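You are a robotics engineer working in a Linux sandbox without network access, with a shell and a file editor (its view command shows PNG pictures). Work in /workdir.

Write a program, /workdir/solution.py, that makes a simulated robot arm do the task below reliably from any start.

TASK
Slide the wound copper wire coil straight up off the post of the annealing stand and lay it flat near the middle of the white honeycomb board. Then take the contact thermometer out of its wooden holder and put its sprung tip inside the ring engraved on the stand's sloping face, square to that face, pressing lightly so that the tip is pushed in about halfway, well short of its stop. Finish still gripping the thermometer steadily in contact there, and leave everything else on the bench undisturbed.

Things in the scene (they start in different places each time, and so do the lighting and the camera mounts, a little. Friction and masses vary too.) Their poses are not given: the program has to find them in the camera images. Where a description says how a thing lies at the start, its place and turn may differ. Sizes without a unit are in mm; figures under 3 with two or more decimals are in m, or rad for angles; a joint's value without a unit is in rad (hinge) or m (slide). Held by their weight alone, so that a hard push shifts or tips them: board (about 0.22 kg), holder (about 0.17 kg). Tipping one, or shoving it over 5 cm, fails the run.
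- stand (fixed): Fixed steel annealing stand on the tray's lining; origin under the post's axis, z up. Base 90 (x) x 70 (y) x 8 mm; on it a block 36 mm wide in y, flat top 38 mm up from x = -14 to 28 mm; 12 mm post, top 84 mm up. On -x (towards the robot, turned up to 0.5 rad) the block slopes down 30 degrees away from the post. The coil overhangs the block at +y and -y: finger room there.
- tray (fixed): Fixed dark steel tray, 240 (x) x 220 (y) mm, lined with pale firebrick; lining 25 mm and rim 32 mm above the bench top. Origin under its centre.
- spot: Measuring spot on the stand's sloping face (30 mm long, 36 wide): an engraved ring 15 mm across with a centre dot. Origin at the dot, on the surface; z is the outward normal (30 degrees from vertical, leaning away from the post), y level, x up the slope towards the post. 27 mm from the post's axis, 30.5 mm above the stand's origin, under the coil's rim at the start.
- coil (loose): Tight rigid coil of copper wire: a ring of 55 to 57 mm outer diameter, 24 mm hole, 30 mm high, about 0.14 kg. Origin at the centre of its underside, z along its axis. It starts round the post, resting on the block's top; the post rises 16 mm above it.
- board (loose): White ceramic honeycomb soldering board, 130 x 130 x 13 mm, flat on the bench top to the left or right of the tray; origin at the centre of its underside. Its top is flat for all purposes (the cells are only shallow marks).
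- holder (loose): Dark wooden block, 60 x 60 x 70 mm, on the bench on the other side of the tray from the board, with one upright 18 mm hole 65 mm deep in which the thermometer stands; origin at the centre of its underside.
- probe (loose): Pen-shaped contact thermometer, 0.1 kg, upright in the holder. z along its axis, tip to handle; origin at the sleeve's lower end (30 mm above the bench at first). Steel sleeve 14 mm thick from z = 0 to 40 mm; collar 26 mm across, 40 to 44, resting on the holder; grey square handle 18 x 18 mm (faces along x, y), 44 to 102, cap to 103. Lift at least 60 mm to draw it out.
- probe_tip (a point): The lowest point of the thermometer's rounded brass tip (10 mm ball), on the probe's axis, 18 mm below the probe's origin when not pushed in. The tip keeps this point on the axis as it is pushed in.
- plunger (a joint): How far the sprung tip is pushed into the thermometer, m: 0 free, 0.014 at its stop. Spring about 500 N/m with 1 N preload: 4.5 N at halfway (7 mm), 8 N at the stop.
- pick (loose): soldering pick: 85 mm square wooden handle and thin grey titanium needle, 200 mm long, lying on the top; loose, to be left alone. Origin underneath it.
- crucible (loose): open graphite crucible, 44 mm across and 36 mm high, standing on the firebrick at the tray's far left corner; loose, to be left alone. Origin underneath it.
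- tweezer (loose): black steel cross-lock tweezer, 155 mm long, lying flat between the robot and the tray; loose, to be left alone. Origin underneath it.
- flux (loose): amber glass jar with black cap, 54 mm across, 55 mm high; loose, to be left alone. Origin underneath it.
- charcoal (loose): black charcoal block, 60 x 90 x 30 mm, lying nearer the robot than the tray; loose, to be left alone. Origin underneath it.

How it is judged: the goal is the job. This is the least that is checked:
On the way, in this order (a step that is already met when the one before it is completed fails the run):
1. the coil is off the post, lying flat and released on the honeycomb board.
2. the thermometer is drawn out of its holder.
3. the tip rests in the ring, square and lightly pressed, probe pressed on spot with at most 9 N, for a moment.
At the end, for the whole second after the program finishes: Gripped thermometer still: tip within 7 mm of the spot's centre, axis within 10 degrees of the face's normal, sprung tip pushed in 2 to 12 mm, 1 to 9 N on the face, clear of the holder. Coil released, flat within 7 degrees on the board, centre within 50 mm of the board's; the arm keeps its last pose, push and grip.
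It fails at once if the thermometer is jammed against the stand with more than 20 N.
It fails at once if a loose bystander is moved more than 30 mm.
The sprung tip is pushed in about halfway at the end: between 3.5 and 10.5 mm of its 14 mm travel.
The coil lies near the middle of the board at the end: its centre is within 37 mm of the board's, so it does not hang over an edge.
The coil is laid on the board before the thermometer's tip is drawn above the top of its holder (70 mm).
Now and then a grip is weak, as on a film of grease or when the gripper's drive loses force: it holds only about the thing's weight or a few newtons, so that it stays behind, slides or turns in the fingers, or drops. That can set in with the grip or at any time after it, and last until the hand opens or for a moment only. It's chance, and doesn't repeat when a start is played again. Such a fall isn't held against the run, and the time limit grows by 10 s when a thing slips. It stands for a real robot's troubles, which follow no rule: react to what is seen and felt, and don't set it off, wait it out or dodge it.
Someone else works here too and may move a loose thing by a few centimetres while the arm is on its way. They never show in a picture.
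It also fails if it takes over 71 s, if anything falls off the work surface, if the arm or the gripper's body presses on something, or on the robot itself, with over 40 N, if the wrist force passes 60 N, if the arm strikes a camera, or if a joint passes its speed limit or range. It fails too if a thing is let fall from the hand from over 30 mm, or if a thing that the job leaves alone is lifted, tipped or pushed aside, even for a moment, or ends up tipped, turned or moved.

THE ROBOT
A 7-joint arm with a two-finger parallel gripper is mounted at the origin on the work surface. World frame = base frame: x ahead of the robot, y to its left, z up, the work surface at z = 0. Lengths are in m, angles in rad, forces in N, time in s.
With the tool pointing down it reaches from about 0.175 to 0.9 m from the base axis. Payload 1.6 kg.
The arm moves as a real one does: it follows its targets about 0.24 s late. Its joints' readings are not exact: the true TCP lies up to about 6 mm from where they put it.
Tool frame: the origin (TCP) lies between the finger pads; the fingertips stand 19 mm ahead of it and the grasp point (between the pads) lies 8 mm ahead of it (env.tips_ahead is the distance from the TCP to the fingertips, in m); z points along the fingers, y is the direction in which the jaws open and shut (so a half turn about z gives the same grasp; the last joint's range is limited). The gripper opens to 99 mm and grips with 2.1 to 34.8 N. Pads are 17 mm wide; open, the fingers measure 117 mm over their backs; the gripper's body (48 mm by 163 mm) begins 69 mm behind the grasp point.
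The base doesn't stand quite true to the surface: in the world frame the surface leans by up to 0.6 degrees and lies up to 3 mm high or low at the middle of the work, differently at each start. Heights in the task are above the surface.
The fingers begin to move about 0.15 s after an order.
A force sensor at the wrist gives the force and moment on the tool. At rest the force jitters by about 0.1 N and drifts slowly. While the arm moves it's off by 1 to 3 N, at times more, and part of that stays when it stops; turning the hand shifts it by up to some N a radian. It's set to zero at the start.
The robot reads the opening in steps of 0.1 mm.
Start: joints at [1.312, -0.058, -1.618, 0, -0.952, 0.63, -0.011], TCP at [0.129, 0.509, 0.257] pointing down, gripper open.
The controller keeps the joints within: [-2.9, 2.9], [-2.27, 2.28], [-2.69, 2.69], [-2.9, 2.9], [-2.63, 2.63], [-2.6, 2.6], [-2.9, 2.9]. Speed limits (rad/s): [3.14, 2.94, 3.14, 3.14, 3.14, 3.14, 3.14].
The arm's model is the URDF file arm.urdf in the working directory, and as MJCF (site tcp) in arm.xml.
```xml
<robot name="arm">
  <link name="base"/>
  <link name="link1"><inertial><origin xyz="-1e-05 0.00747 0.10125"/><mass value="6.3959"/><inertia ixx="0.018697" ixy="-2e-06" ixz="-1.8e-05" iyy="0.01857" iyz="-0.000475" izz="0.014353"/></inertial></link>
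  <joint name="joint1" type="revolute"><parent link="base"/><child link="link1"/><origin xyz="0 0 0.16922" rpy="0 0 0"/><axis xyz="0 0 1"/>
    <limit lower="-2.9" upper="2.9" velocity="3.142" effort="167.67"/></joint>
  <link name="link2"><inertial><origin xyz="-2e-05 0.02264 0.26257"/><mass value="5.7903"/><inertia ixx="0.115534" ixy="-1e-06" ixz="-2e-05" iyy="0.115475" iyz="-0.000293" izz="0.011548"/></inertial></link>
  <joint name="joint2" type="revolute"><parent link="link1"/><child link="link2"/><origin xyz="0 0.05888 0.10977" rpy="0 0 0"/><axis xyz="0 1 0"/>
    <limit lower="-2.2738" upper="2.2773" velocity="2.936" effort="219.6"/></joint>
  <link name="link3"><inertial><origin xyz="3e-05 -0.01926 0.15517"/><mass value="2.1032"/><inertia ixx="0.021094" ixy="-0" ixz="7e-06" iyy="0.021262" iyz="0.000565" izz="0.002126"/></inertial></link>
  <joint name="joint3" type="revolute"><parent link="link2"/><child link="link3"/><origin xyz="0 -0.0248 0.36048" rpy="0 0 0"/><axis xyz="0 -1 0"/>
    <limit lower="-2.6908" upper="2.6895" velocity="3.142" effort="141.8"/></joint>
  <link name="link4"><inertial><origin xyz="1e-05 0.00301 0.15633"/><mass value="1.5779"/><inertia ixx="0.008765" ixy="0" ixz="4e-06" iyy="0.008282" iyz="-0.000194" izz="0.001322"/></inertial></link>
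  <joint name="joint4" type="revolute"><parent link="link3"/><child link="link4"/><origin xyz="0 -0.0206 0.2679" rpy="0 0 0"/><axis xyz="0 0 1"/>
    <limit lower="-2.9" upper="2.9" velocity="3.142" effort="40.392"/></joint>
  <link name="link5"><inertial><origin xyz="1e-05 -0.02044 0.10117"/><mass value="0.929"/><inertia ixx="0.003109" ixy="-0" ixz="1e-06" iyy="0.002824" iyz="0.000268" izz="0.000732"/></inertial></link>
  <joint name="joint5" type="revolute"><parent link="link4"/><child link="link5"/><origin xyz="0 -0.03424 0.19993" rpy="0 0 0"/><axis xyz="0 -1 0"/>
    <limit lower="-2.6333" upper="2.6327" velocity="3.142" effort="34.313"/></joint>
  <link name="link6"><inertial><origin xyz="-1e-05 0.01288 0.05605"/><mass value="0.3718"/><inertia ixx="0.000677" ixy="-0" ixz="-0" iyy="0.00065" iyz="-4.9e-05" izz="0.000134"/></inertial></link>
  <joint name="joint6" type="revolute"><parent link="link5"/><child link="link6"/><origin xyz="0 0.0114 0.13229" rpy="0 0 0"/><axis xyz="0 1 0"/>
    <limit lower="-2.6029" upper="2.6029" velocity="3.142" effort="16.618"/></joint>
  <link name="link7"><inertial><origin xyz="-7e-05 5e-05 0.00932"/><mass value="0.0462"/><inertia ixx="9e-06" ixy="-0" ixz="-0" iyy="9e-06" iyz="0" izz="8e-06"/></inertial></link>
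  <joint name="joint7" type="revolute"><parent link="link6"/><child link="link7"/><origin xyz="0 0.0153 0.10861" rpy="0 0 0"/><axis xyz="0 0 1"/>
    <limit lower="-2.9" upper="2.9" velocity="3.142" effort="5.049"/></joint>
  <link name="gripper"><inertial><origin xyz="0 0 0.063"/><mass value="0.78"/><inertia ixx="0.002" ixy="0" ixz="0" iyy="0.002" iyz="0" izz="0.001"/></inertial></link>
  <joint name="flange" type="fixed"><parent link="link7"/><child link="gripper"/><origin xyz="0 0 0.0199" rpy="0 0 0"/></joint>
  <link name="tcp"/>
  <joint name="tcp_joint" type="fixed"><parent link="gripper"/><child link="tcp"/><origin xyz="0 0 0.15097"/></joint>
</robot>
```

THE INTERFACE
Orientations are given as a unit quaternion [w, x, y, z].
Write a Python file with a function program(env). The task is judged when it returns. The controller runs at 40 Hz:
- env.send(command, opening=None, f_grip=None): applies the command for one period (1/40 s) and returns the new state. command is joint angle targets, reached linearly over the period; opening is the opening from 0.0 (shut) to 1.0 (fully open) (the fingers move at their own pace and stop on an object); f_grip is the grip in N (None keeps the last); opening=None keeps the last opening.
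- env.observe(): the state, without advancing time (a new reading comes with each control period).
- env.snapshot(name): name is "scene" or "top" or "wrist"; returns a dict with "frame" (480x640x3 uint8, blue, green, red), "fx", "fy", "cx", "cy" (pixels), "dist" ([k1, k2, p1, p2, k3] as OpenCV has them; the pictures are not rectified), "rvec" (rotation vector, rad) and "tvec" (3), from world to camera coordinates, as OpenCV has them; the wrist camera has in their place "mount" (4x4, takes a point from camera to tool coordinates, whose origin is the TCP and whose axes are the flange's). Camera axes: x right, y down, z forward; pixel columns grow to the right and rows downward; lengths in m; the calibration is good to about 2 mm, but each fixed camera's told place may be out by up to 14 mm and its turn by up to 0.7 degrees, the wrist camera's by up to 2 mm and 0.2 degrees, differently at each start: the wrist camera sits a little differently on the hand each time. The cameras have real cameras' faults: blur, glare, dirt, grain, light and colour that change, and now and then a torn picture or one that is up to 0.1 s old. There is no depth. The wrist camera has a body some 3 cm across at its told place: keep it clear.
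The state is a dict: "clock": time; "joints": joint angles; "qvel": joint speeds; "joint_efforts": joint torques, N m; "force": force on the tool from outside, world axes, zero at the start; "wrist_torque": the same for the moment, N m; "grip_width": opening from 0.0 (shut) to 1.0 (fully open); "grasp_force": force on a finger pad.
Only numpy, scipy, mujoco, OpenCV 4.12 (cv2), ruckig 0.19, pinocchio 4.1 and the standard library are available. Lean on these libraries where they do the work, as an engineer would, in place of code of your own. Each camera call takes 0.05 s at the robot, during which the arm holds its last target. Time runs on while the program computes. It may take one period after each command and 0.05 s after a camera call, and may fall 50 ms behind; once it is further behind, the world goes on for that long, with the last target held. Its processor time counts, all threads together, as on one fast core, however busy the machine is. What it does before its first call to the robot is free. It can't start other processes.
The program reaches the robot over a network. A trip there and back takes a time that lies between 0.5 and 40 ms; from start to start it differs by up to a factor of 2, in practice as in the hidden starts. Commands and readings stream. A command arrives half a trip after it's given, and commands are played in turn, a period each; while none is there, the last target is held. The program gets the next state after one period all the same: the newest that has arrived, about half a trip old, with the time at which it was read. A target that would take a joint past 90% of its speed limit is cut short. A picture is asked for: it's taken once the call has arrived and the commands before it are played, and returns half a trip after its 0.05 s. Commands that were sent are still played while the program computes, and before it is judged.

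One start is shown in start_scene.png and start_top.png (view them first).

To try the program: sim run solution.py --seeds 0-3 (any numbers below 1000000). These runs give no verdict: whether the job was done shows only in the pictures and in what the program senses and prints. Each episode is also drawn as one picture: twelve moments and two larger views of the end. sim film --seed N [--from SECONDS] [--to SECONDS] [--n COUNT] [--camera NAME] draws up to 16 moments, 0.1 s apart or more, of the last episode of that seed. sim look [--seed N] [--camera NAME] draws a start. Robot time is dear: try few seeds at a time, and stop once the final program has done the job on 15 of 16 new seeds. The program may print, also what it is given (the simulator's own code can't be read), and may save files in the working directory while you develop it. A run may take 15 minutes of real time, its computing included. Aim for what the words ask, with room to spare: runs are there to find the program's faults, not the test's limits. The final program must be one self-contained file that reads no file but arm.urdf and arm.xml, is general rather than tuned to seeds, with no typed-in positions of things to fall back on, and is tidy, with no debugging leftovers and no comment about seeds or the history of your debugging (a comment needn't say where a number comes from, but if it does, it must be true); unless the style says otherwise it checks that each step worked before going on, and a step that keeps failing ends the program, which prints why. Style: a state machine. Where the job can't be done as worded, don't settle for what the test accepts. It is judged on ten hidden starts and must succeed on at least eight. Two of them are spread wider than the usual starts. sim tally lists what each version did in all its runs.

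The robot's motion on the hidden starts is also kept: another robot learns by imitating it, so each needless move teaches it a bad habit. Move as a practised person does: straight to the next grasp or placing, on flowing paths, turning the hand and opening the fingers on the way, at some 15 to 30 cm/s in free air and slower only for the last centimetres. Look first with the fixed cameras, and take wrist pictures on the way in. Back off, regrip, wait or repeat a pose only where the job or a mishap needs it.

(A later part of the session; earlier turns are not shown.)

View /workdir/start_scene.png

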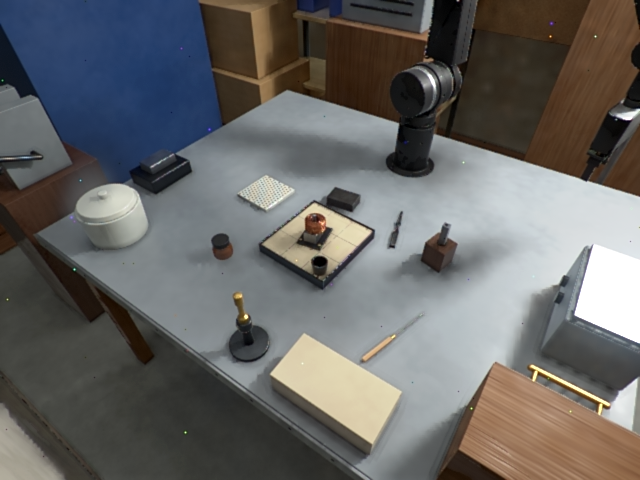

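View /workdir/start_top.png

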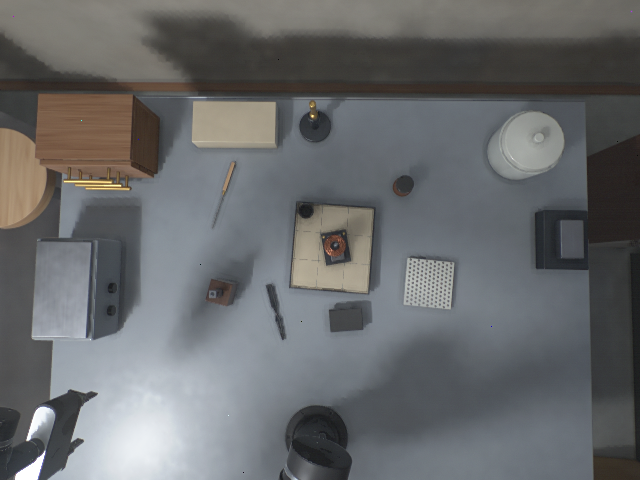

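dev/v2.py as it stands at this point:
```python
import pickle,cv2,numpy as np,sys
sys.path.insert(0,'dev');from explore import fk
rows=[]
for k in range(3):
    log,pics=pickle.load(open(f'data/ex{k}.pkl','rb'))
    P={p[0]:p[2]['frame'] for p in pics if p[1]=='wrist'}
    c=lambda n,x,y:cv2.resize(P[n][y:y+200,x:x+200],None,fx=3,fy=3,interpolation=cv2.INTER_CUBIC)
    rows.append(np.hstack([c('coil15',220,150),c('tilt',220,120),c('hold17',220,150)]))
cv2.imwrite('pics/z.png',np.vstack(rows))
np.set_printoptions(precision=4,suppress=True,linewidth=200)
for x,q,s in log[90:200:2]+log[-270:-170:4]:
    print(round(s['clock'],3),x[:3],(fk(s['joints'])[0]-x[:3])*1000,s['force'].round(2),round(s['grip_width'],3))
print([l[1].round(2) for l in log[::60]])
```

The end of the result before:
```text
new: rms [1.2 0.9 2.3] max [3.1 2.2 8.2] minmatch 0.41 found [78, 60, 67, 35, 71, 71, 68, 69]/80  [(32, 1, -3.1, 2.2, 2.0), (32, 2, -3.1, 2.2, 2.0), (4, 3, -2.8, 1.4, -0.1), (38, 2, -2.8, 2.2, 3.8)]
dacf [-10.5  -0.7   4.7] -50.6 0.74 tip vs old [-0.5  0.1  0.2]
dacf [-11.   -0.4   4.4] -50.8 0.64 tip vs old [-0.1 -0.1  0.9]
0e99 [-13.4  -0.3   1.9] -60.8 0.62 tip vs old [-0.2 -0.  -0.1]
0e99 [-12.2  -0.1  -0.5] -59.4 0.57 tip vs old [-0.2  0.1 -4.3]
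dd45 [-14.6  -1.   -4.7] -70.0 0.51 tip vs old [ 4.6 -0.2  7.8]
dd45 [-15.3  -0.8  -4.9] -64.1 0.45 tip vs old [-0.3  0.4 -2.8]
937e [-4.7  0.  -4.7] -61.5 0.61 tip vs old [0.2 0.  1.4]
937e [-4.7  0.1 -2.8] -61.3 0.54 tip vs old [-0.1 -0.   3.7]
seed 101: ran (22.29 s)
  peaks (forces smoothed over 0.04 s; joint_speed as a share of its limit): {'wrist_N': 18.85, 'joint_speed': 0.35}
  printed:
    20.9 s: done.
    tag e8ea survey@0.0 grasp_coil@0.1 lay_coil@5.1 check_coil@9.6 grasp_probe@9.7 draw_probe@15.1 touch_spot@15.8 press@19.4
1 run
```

```bash
cd /workdir && sim run solution.py --seeds 104-107
```

```text
seed 104: ran (21.61 s, 0.12 s of it while the program computed)
  peaks (forces smoothed over 0.04 s; joint_speed as a share of its limit): {'wrist_N': 16.14, 'joint_speed': 0.31}
  printed:
    20.3 s: done.
seed 105: ran (22.26 s, 0.14 s of it while the program computed)
  peaks (forces smoothed over 0.04 s; joint_speed as a share of its limit): {'wrist_N': 14.18, 'joint_speed': 0.24}; upsets: ['board was moved 29 mm at 6.7 s']
  printed:
    20.9 s: done.
seed 106: ran (21.62 s, 0.05 s of it while the program computed)
  peaks (forces smoothed over 0.04 s; joint_speed as a share of its limit): {'wrist_N': 15.28, 'joint_speed': 0.43}
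  printed:
    20.3 s: done.
seed 107: ran (21.65 s, 0.11 s of it while the program computed)
  peaks (forces smoothed over 0.04 s; joint_speed as a share of its limit): {'wrist_N': 16.48, 'joint_speed': 0.45}
  printed:
    20.3 s: done.
seed 104 drawn, picture: /workdir/pics/film_74_104.png
seed 105 drawn, picture: /workdir/pics/film_74_105.png
seed 106 drawn, picture: /workdir/pics/film_74_106.png
seed 107 drawn, picture: /workdir/pics/film_74_107.png
4 run
```

```bash
cd /workdir && cat > dev/ends.py <<'E'
import sys,cv2,numpy as np,glob,os
rows=[]
for s in sys.argv[1:]:
    im=cv2.imread(max(glob.glob(f'pics/film_*_{s}.png'),key=os.path.getmtime))[675:]
    a=cv2.resize(im[170:320,215:365],(450,450),interpolation=cv2.INTER_CUBIC)
    t=np.hstack([a,im[:,640:1160]]);cv2.putText(t,s,(5,25),0,.9,(0,0,255),2);rows.append(t)
rows+=[rows[0]*0]*(len(rows)%2)
cv2.imwrite('pics/z.png',np.vstack([np.hstack(rows[i:i+2]) for i in range(0,len(rows),2)]))
E
python dev/ends.py 101 104 105 106 107
```

View /workdir/pics/z.png

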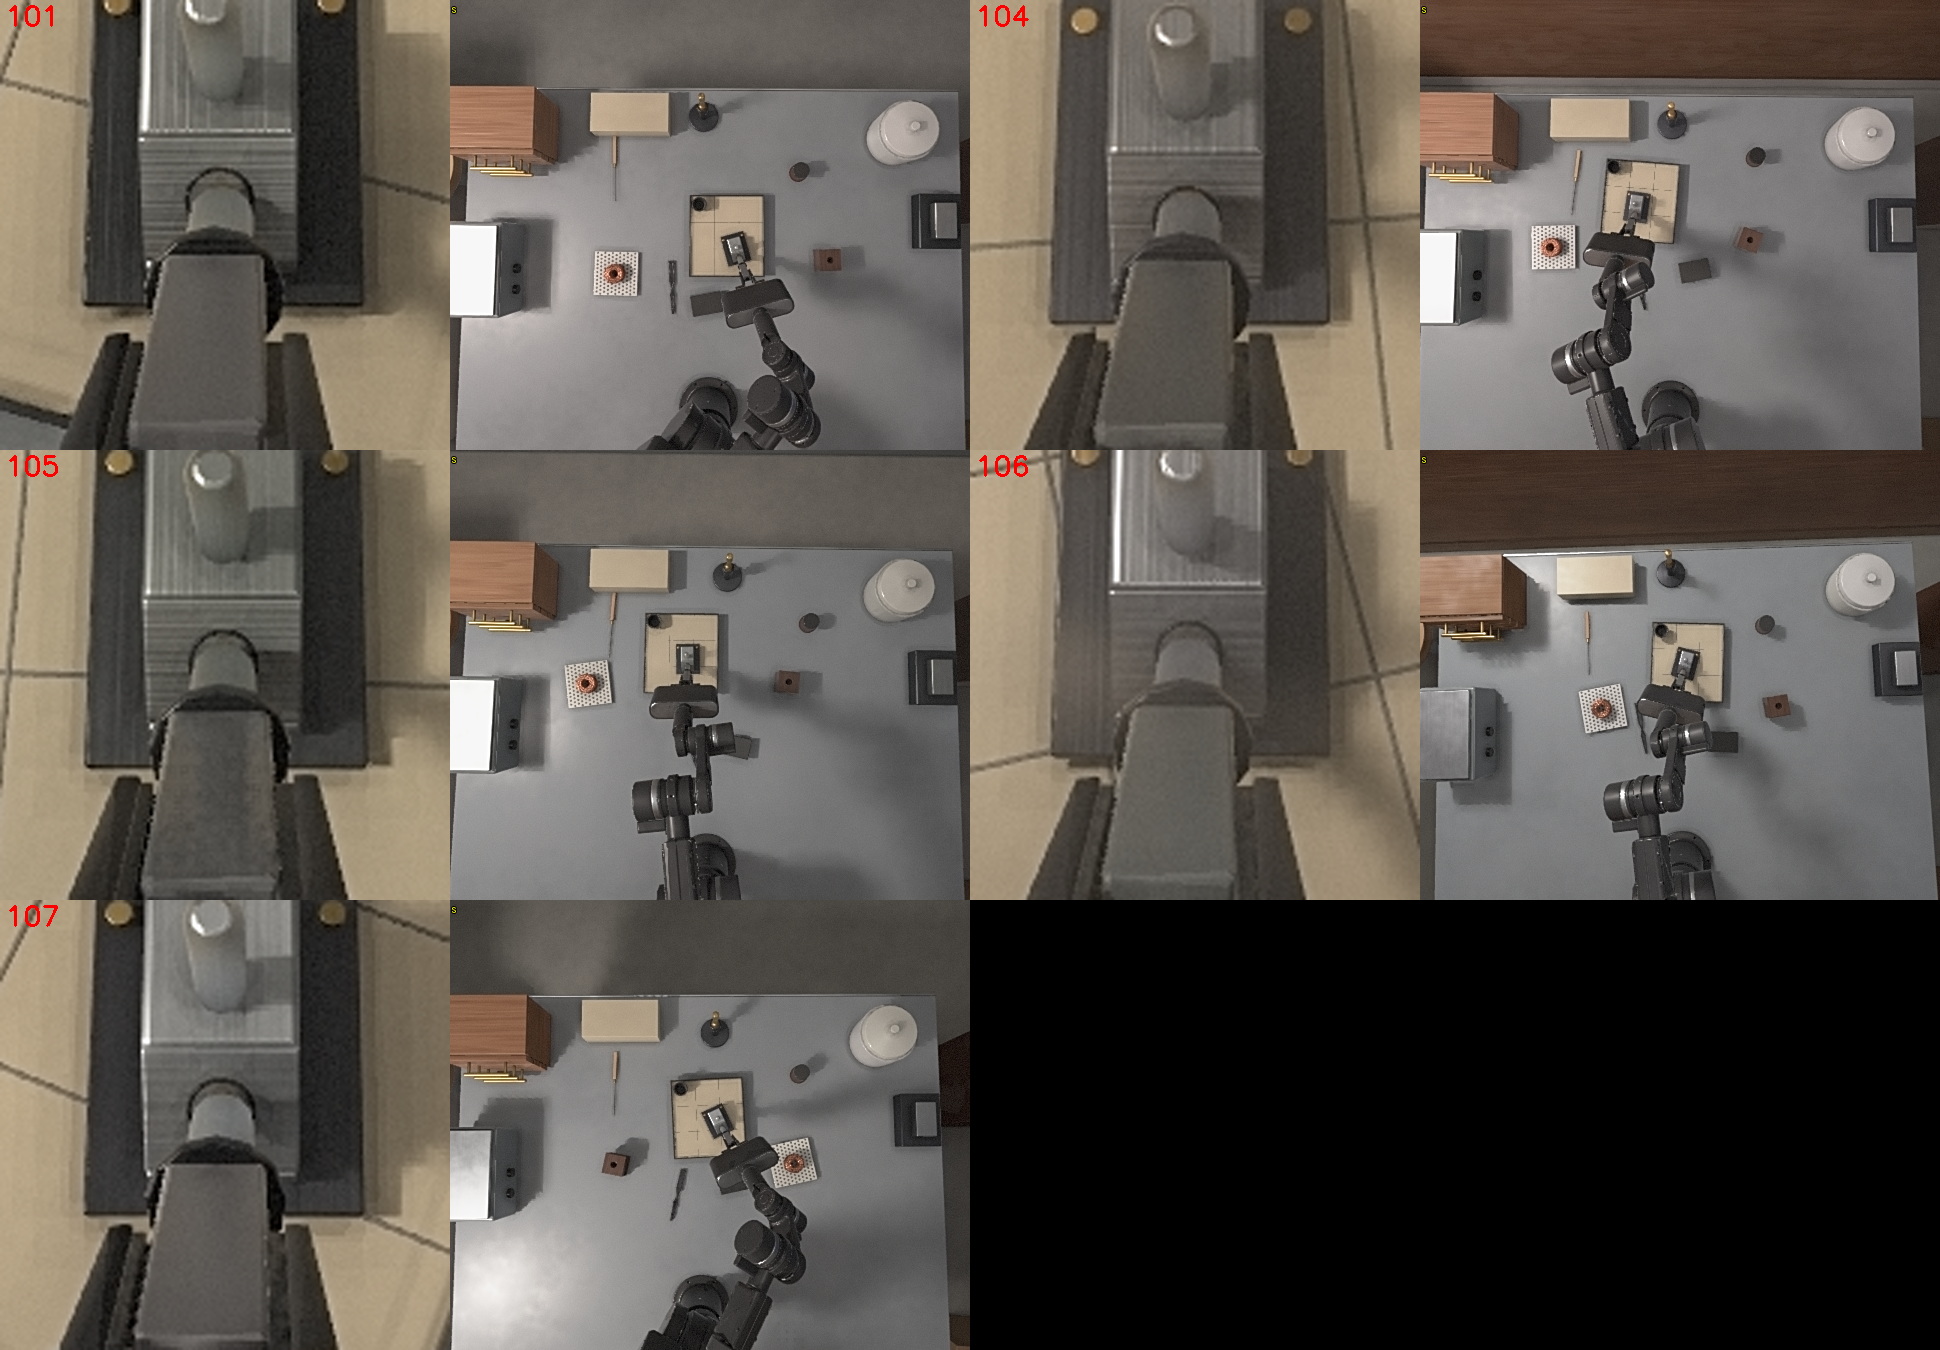

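```bash
cd /workdir && sim run solution.py --seeds 108-111 | grep -v drawn
```

```text
seed 108: ran (22.0 s, 0.06 s of it while the program computed)
  peaks (forces smoothed over 0.04 s; joint_speed as a share of its limit): {'wrist_N': 14.16, 'joint_speed': 0.22}; upsets: ['board was moved 27 mm at 2.2 s']
  printed:
    20.7 s: done.
seed 109: ran (21.72 s, 0.19 s of it while the program computed)
  peaks (forces smoothed over 0.04 s; joint_speed as a share of its limit): {'wrist_N': 14.17, 'joint_speed': 0.37}
  printed:
    20.4 s: done.
seed 110: ran (22.21 s, 0.06 s of it while the program computed)
  peaks (forces smoothed over 0.04 s; joint_speed as a share of its limit): {'wrist_N': 15.68, 'joint_speed': 0.39}
  printed:
    20.9 s: done.
seed 111: ran (22.33 s, 0.09 s of it while the program computed)
  peaks (forces smoothed over 0.04 s; joint_speed as a share of its limit): {'wrist_N': 15.83, 'joint_speed': 0.45}
  printed:
    21.0 s: done.
4 run
```

```bash
cd /workdir && sim run solution.py --seeds 112-115 | grep -v drawn; python dev/ends.py 108 109 110 111 112 113 114 115
```

View /workdir/pics/z.png

```text
seed 112: ran (23.22 s, 0.13 s of it while the program computed)
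  peaks (forces smoothed over 0.04 s; joint_speed as a share of its limit): {'wrist_N': 13.99, 'joint_speed': 0.43}
  printed:
    15.1 s, draw_probe: the grip on the thermometer is weak
    21.9 s: done.
seed 113: ran (21.93 s, 0.07 s of it while the program computed)
  peaks (forces smoothed over 0.04 s; joint_speed as a share of its limit): {'wrist_N': 16.15, 'joint_speed': 0.33}
  printed:
    20.6 s: done.
seed 114: ran (21.83 s, 0.13 s of it while the program computed)
  peaks (forces smoothed over 0.04 s; joint_speed as a share of its limit): {'wrist_N': 15.56, 'joint_speed': 0.31}
  printed:
    20.5 s: done.
seed 115: ran (22.16 s, 0.13 s of it while the program computed)
  peaks (forces smoothed over 0.04 s; joint_speed as a share of its limit): {'wrist_N': 12.97, 'joint_speed': 0.28}
  printed:
    20.8 s: done.
4 run
```

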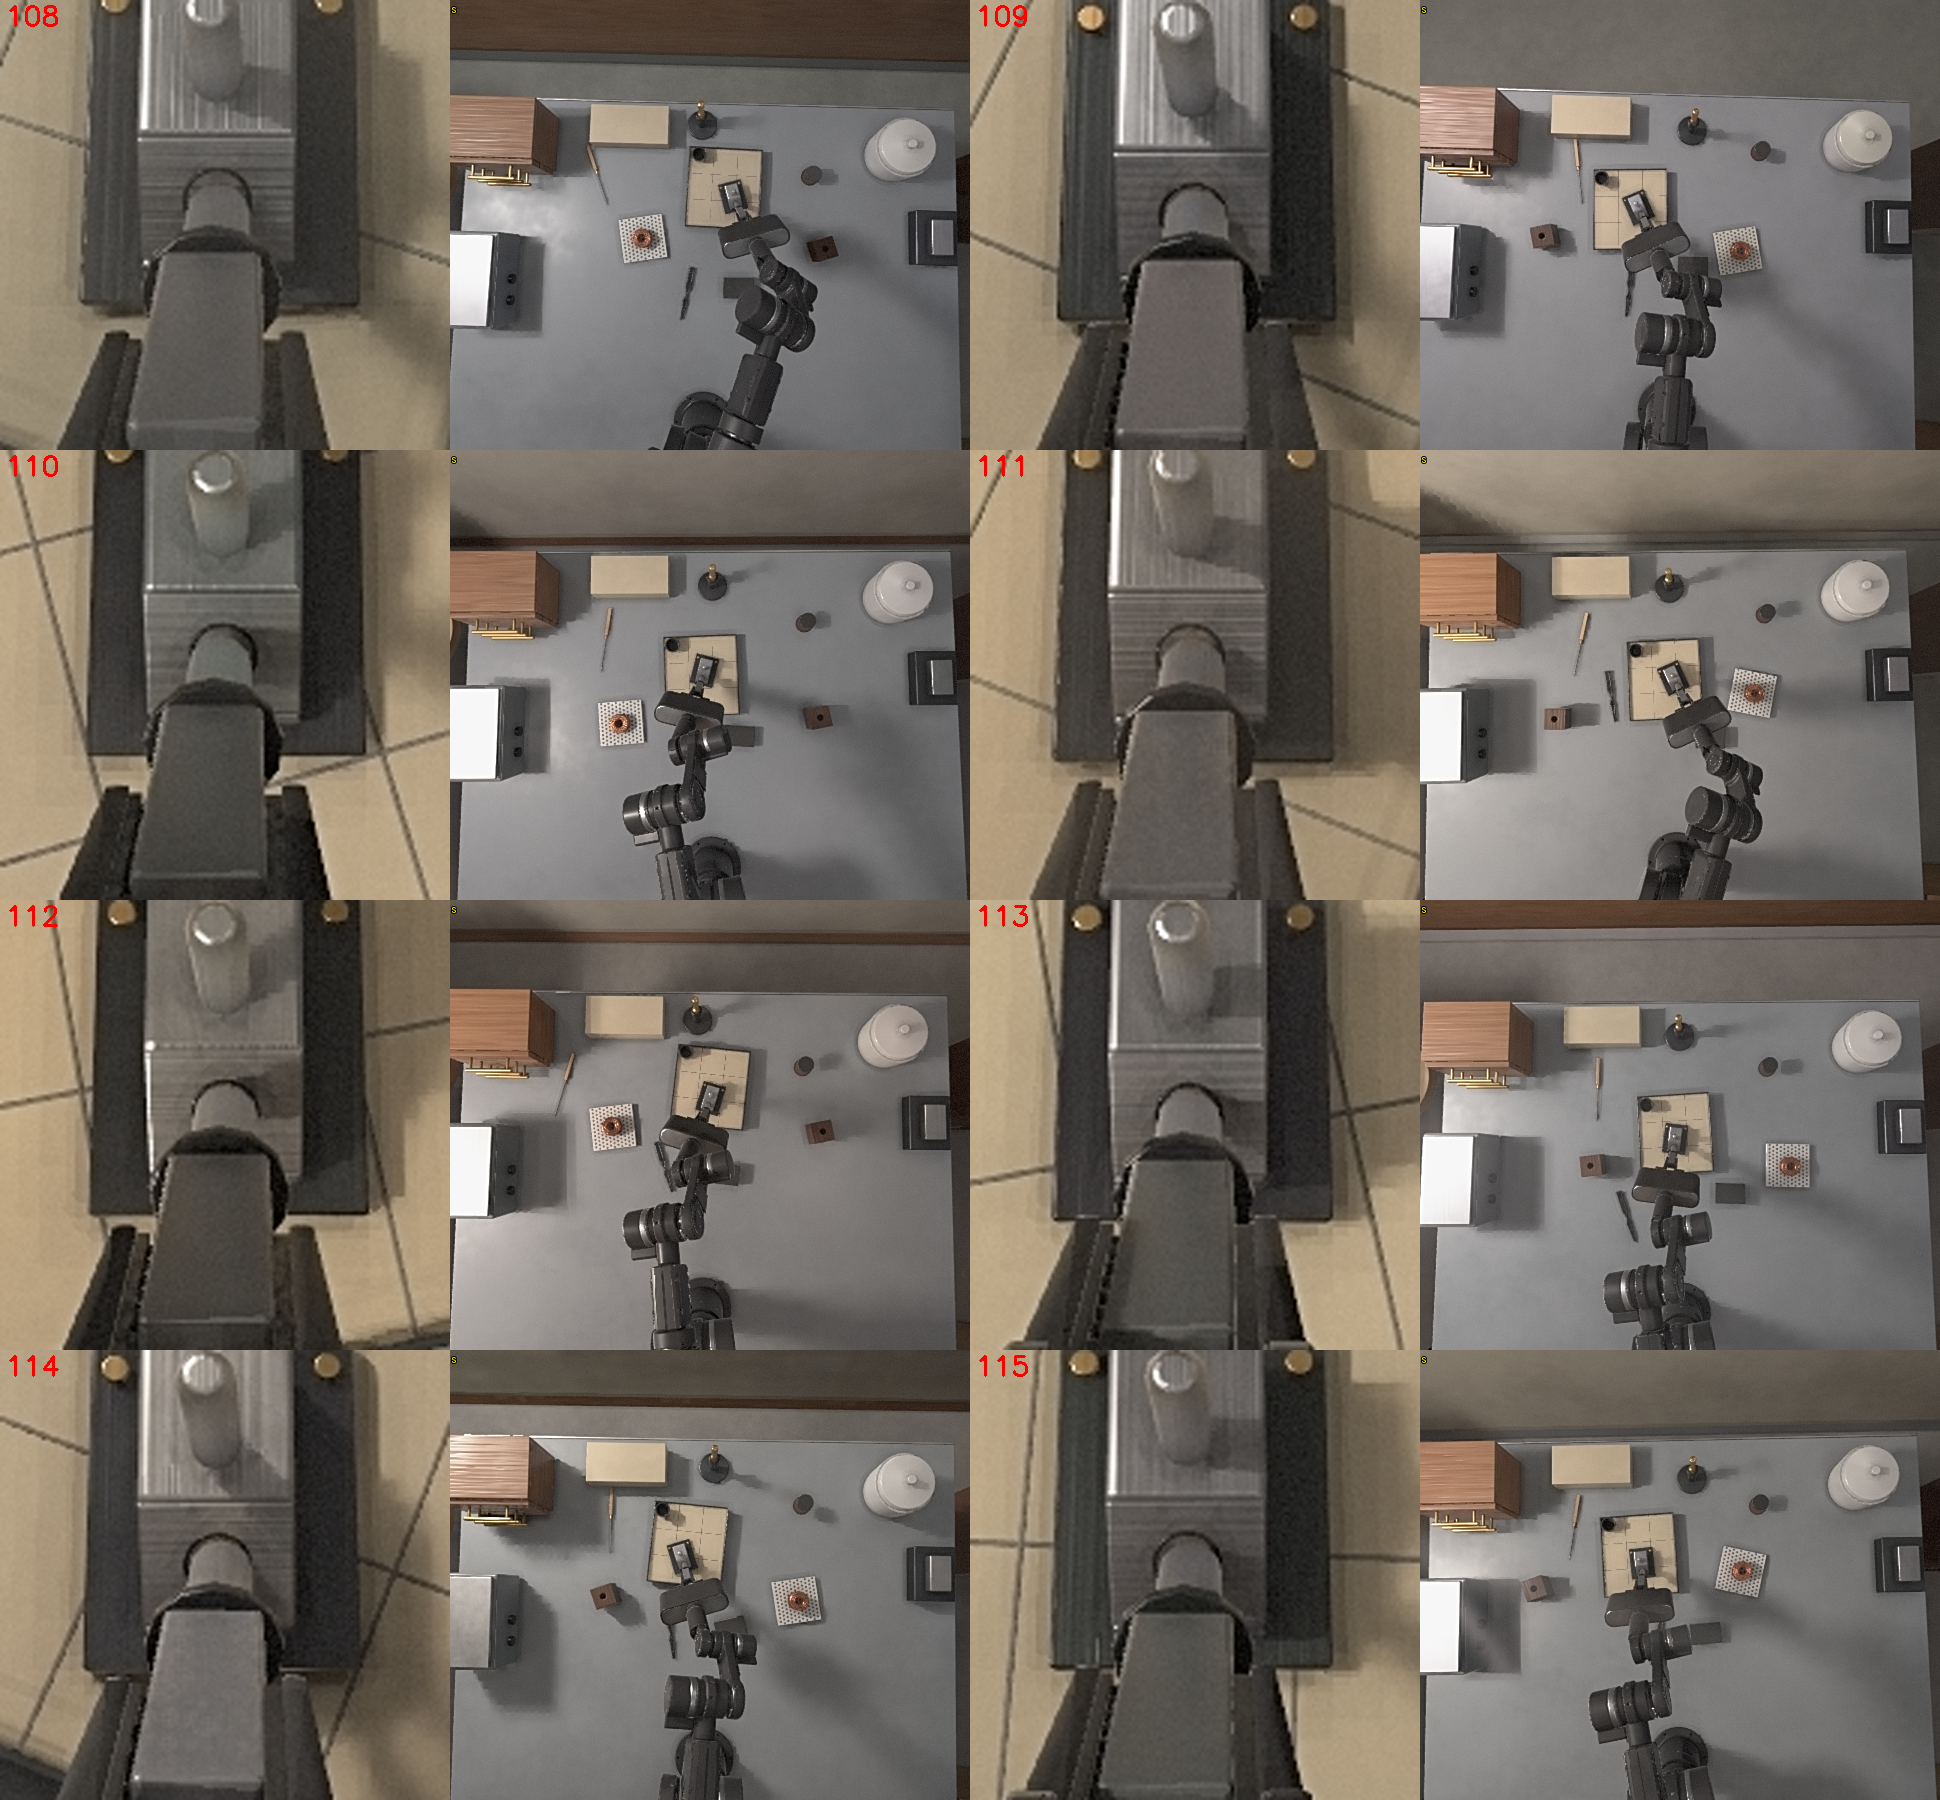

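```bash
cd /workdir && sim run solution.py --seeds 116-119 | grep -v drawn; python dev/ends.py 116 117 118 119; sim tally | tail -6; awk 'length>120' solution.py; grep -n -i "seed\|debug\|open(\|pickle\|imwrite" solution.py
```

View /workdir/pics/z.png

```text
seed 116: ran (22.12 s, 0.05 s of it while the program computed)
  peaks (forces smoothed over 0.04 s; joint_speed as a share of its limit): {'wrist_N': 16.56, 'joint_speed': 0.33}
  printed:
    20.8 s: done.
seed 117: ran (21.39 s, 0.06 s of it while the program computed)
  peaks (forces smoothed over 0.04 s; joint_speed as a share of its limit): {'wrist_N': 15.15, 'joint_speed': 0.27}; upsets: ['board was moved 29 mm at 6.2 s']
  printed:
    20.1 s: done.
seed 118: ran (41.5 s, 0.05 s of it while the program computed)
  peaks (forces smoothed over 0.04 s; joint_speed as a share of its limit): {'wrist_N': 20.49, 'joint_speed': 0.28}; upsets: ['board was moved 15 mm at 6.0 s']
  printed:
    20.6 s, press: the force does not follow the hand: the thermometer slides in the fingers
    40.2 s: done.
seed 119: ran (22.51 s, 0.05 s of it while the program computed)
  peaks (forces smoothed over 0.04 s; joint_speed as a share of its limit): {'wrist_N': 17.73, 'joint_speed': 0.22}; upsets: ['board was moved 27 mm at 7.4 s']
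  printed:
    5.0 s, lay_coil: the grip on the coil is weak
    21.2 s: done.
4 run
version 8, dev/rs.py: 3 runs, on seeds 28-30; peak wrist force 19 N, highest fall 0 mm, largest shift of a thing to be left alone 0 mm
version 9, dev/dp.py: 14 runs, on seeds 31-36; peak wrist force 62 N, highest fall 90 mm, largest shift of a thing to be left alone 85 mm
version 10, solution.py: 4 runs, on seeds 100-103; peak wrist force 18 N, highest fall 0 mm, largest shift of a thing to be left alone 0 mm
version 11, dev/rec25.py: 1 runs, on seeds 101; peak wrist force 18 N, highest fall 0 mm, largest shift of a thing to be left alone 0 mm
version 12, dev/rec.py: 1 runs, on seeds 101; peak wrist force 19 N, highest fall 0 mm, largest shift of a thing to be left alone 0 mm
version 13, solution.py as it stands: 16 runs, on seeds 104-119; peak wrist force 20 N, highest fall 1 mm, largest shift of a thing to be left alone 0 mm
```

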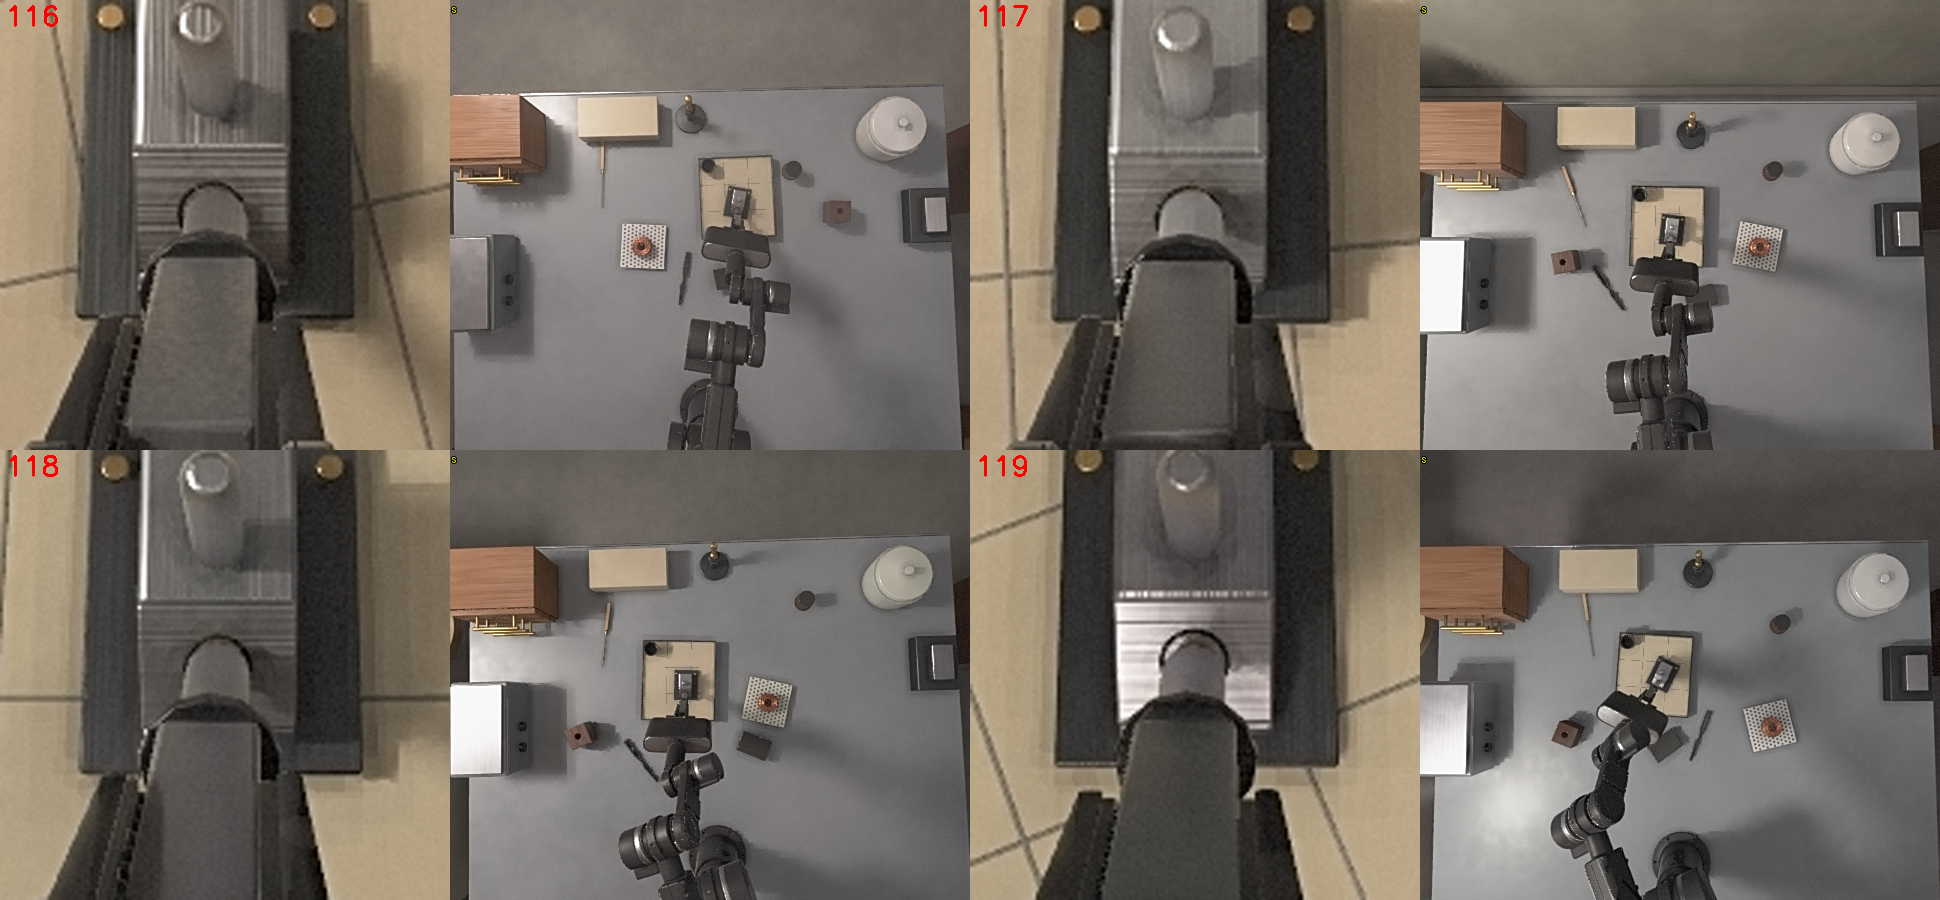

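```bash
cd /workdir && sim film --seed 118 --from 16.5 --to 32 --n 16 --camera wrist; cp "$(ls -t pics/*118*.png | head -1)" pics/z.png
```

View /workdir/pics/z.png

```text
picture: /workdir/pics/part_4_118.png
```

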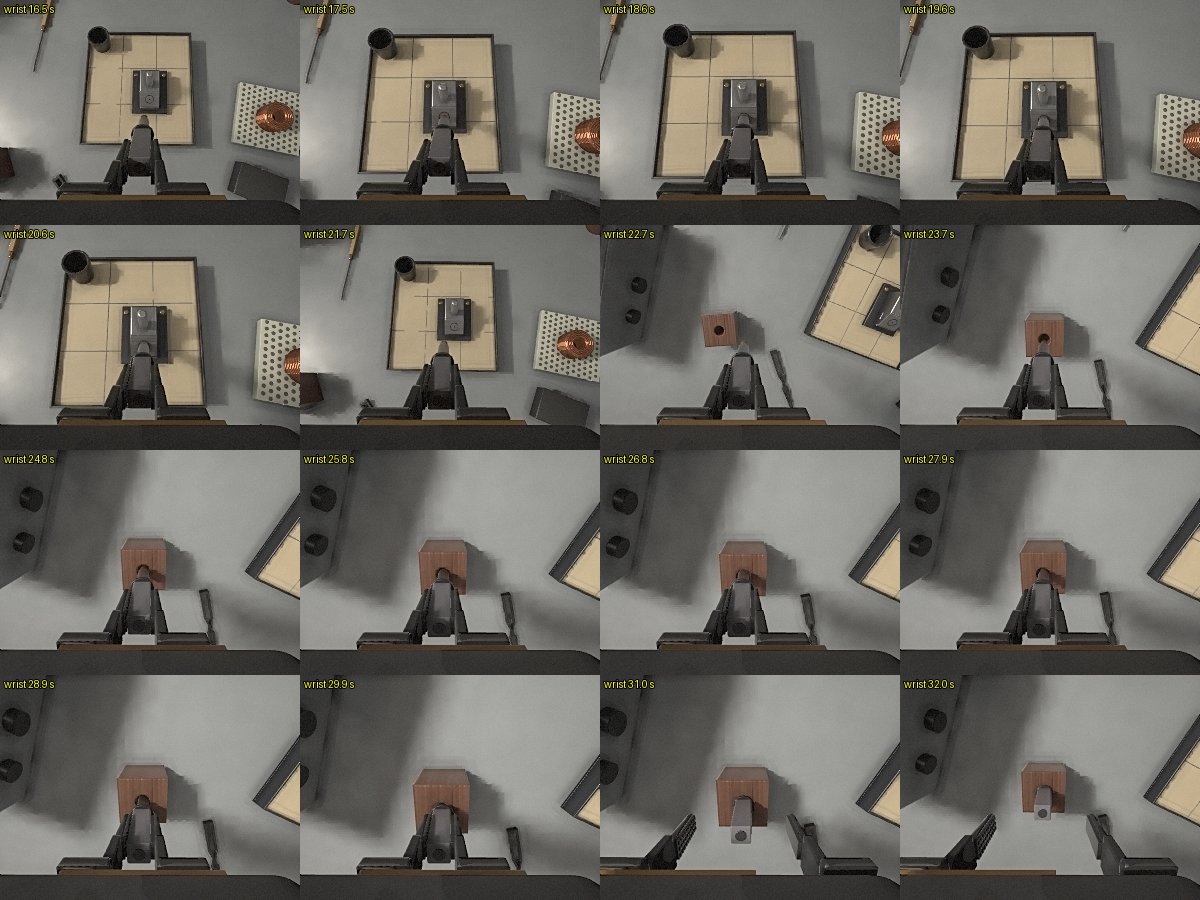

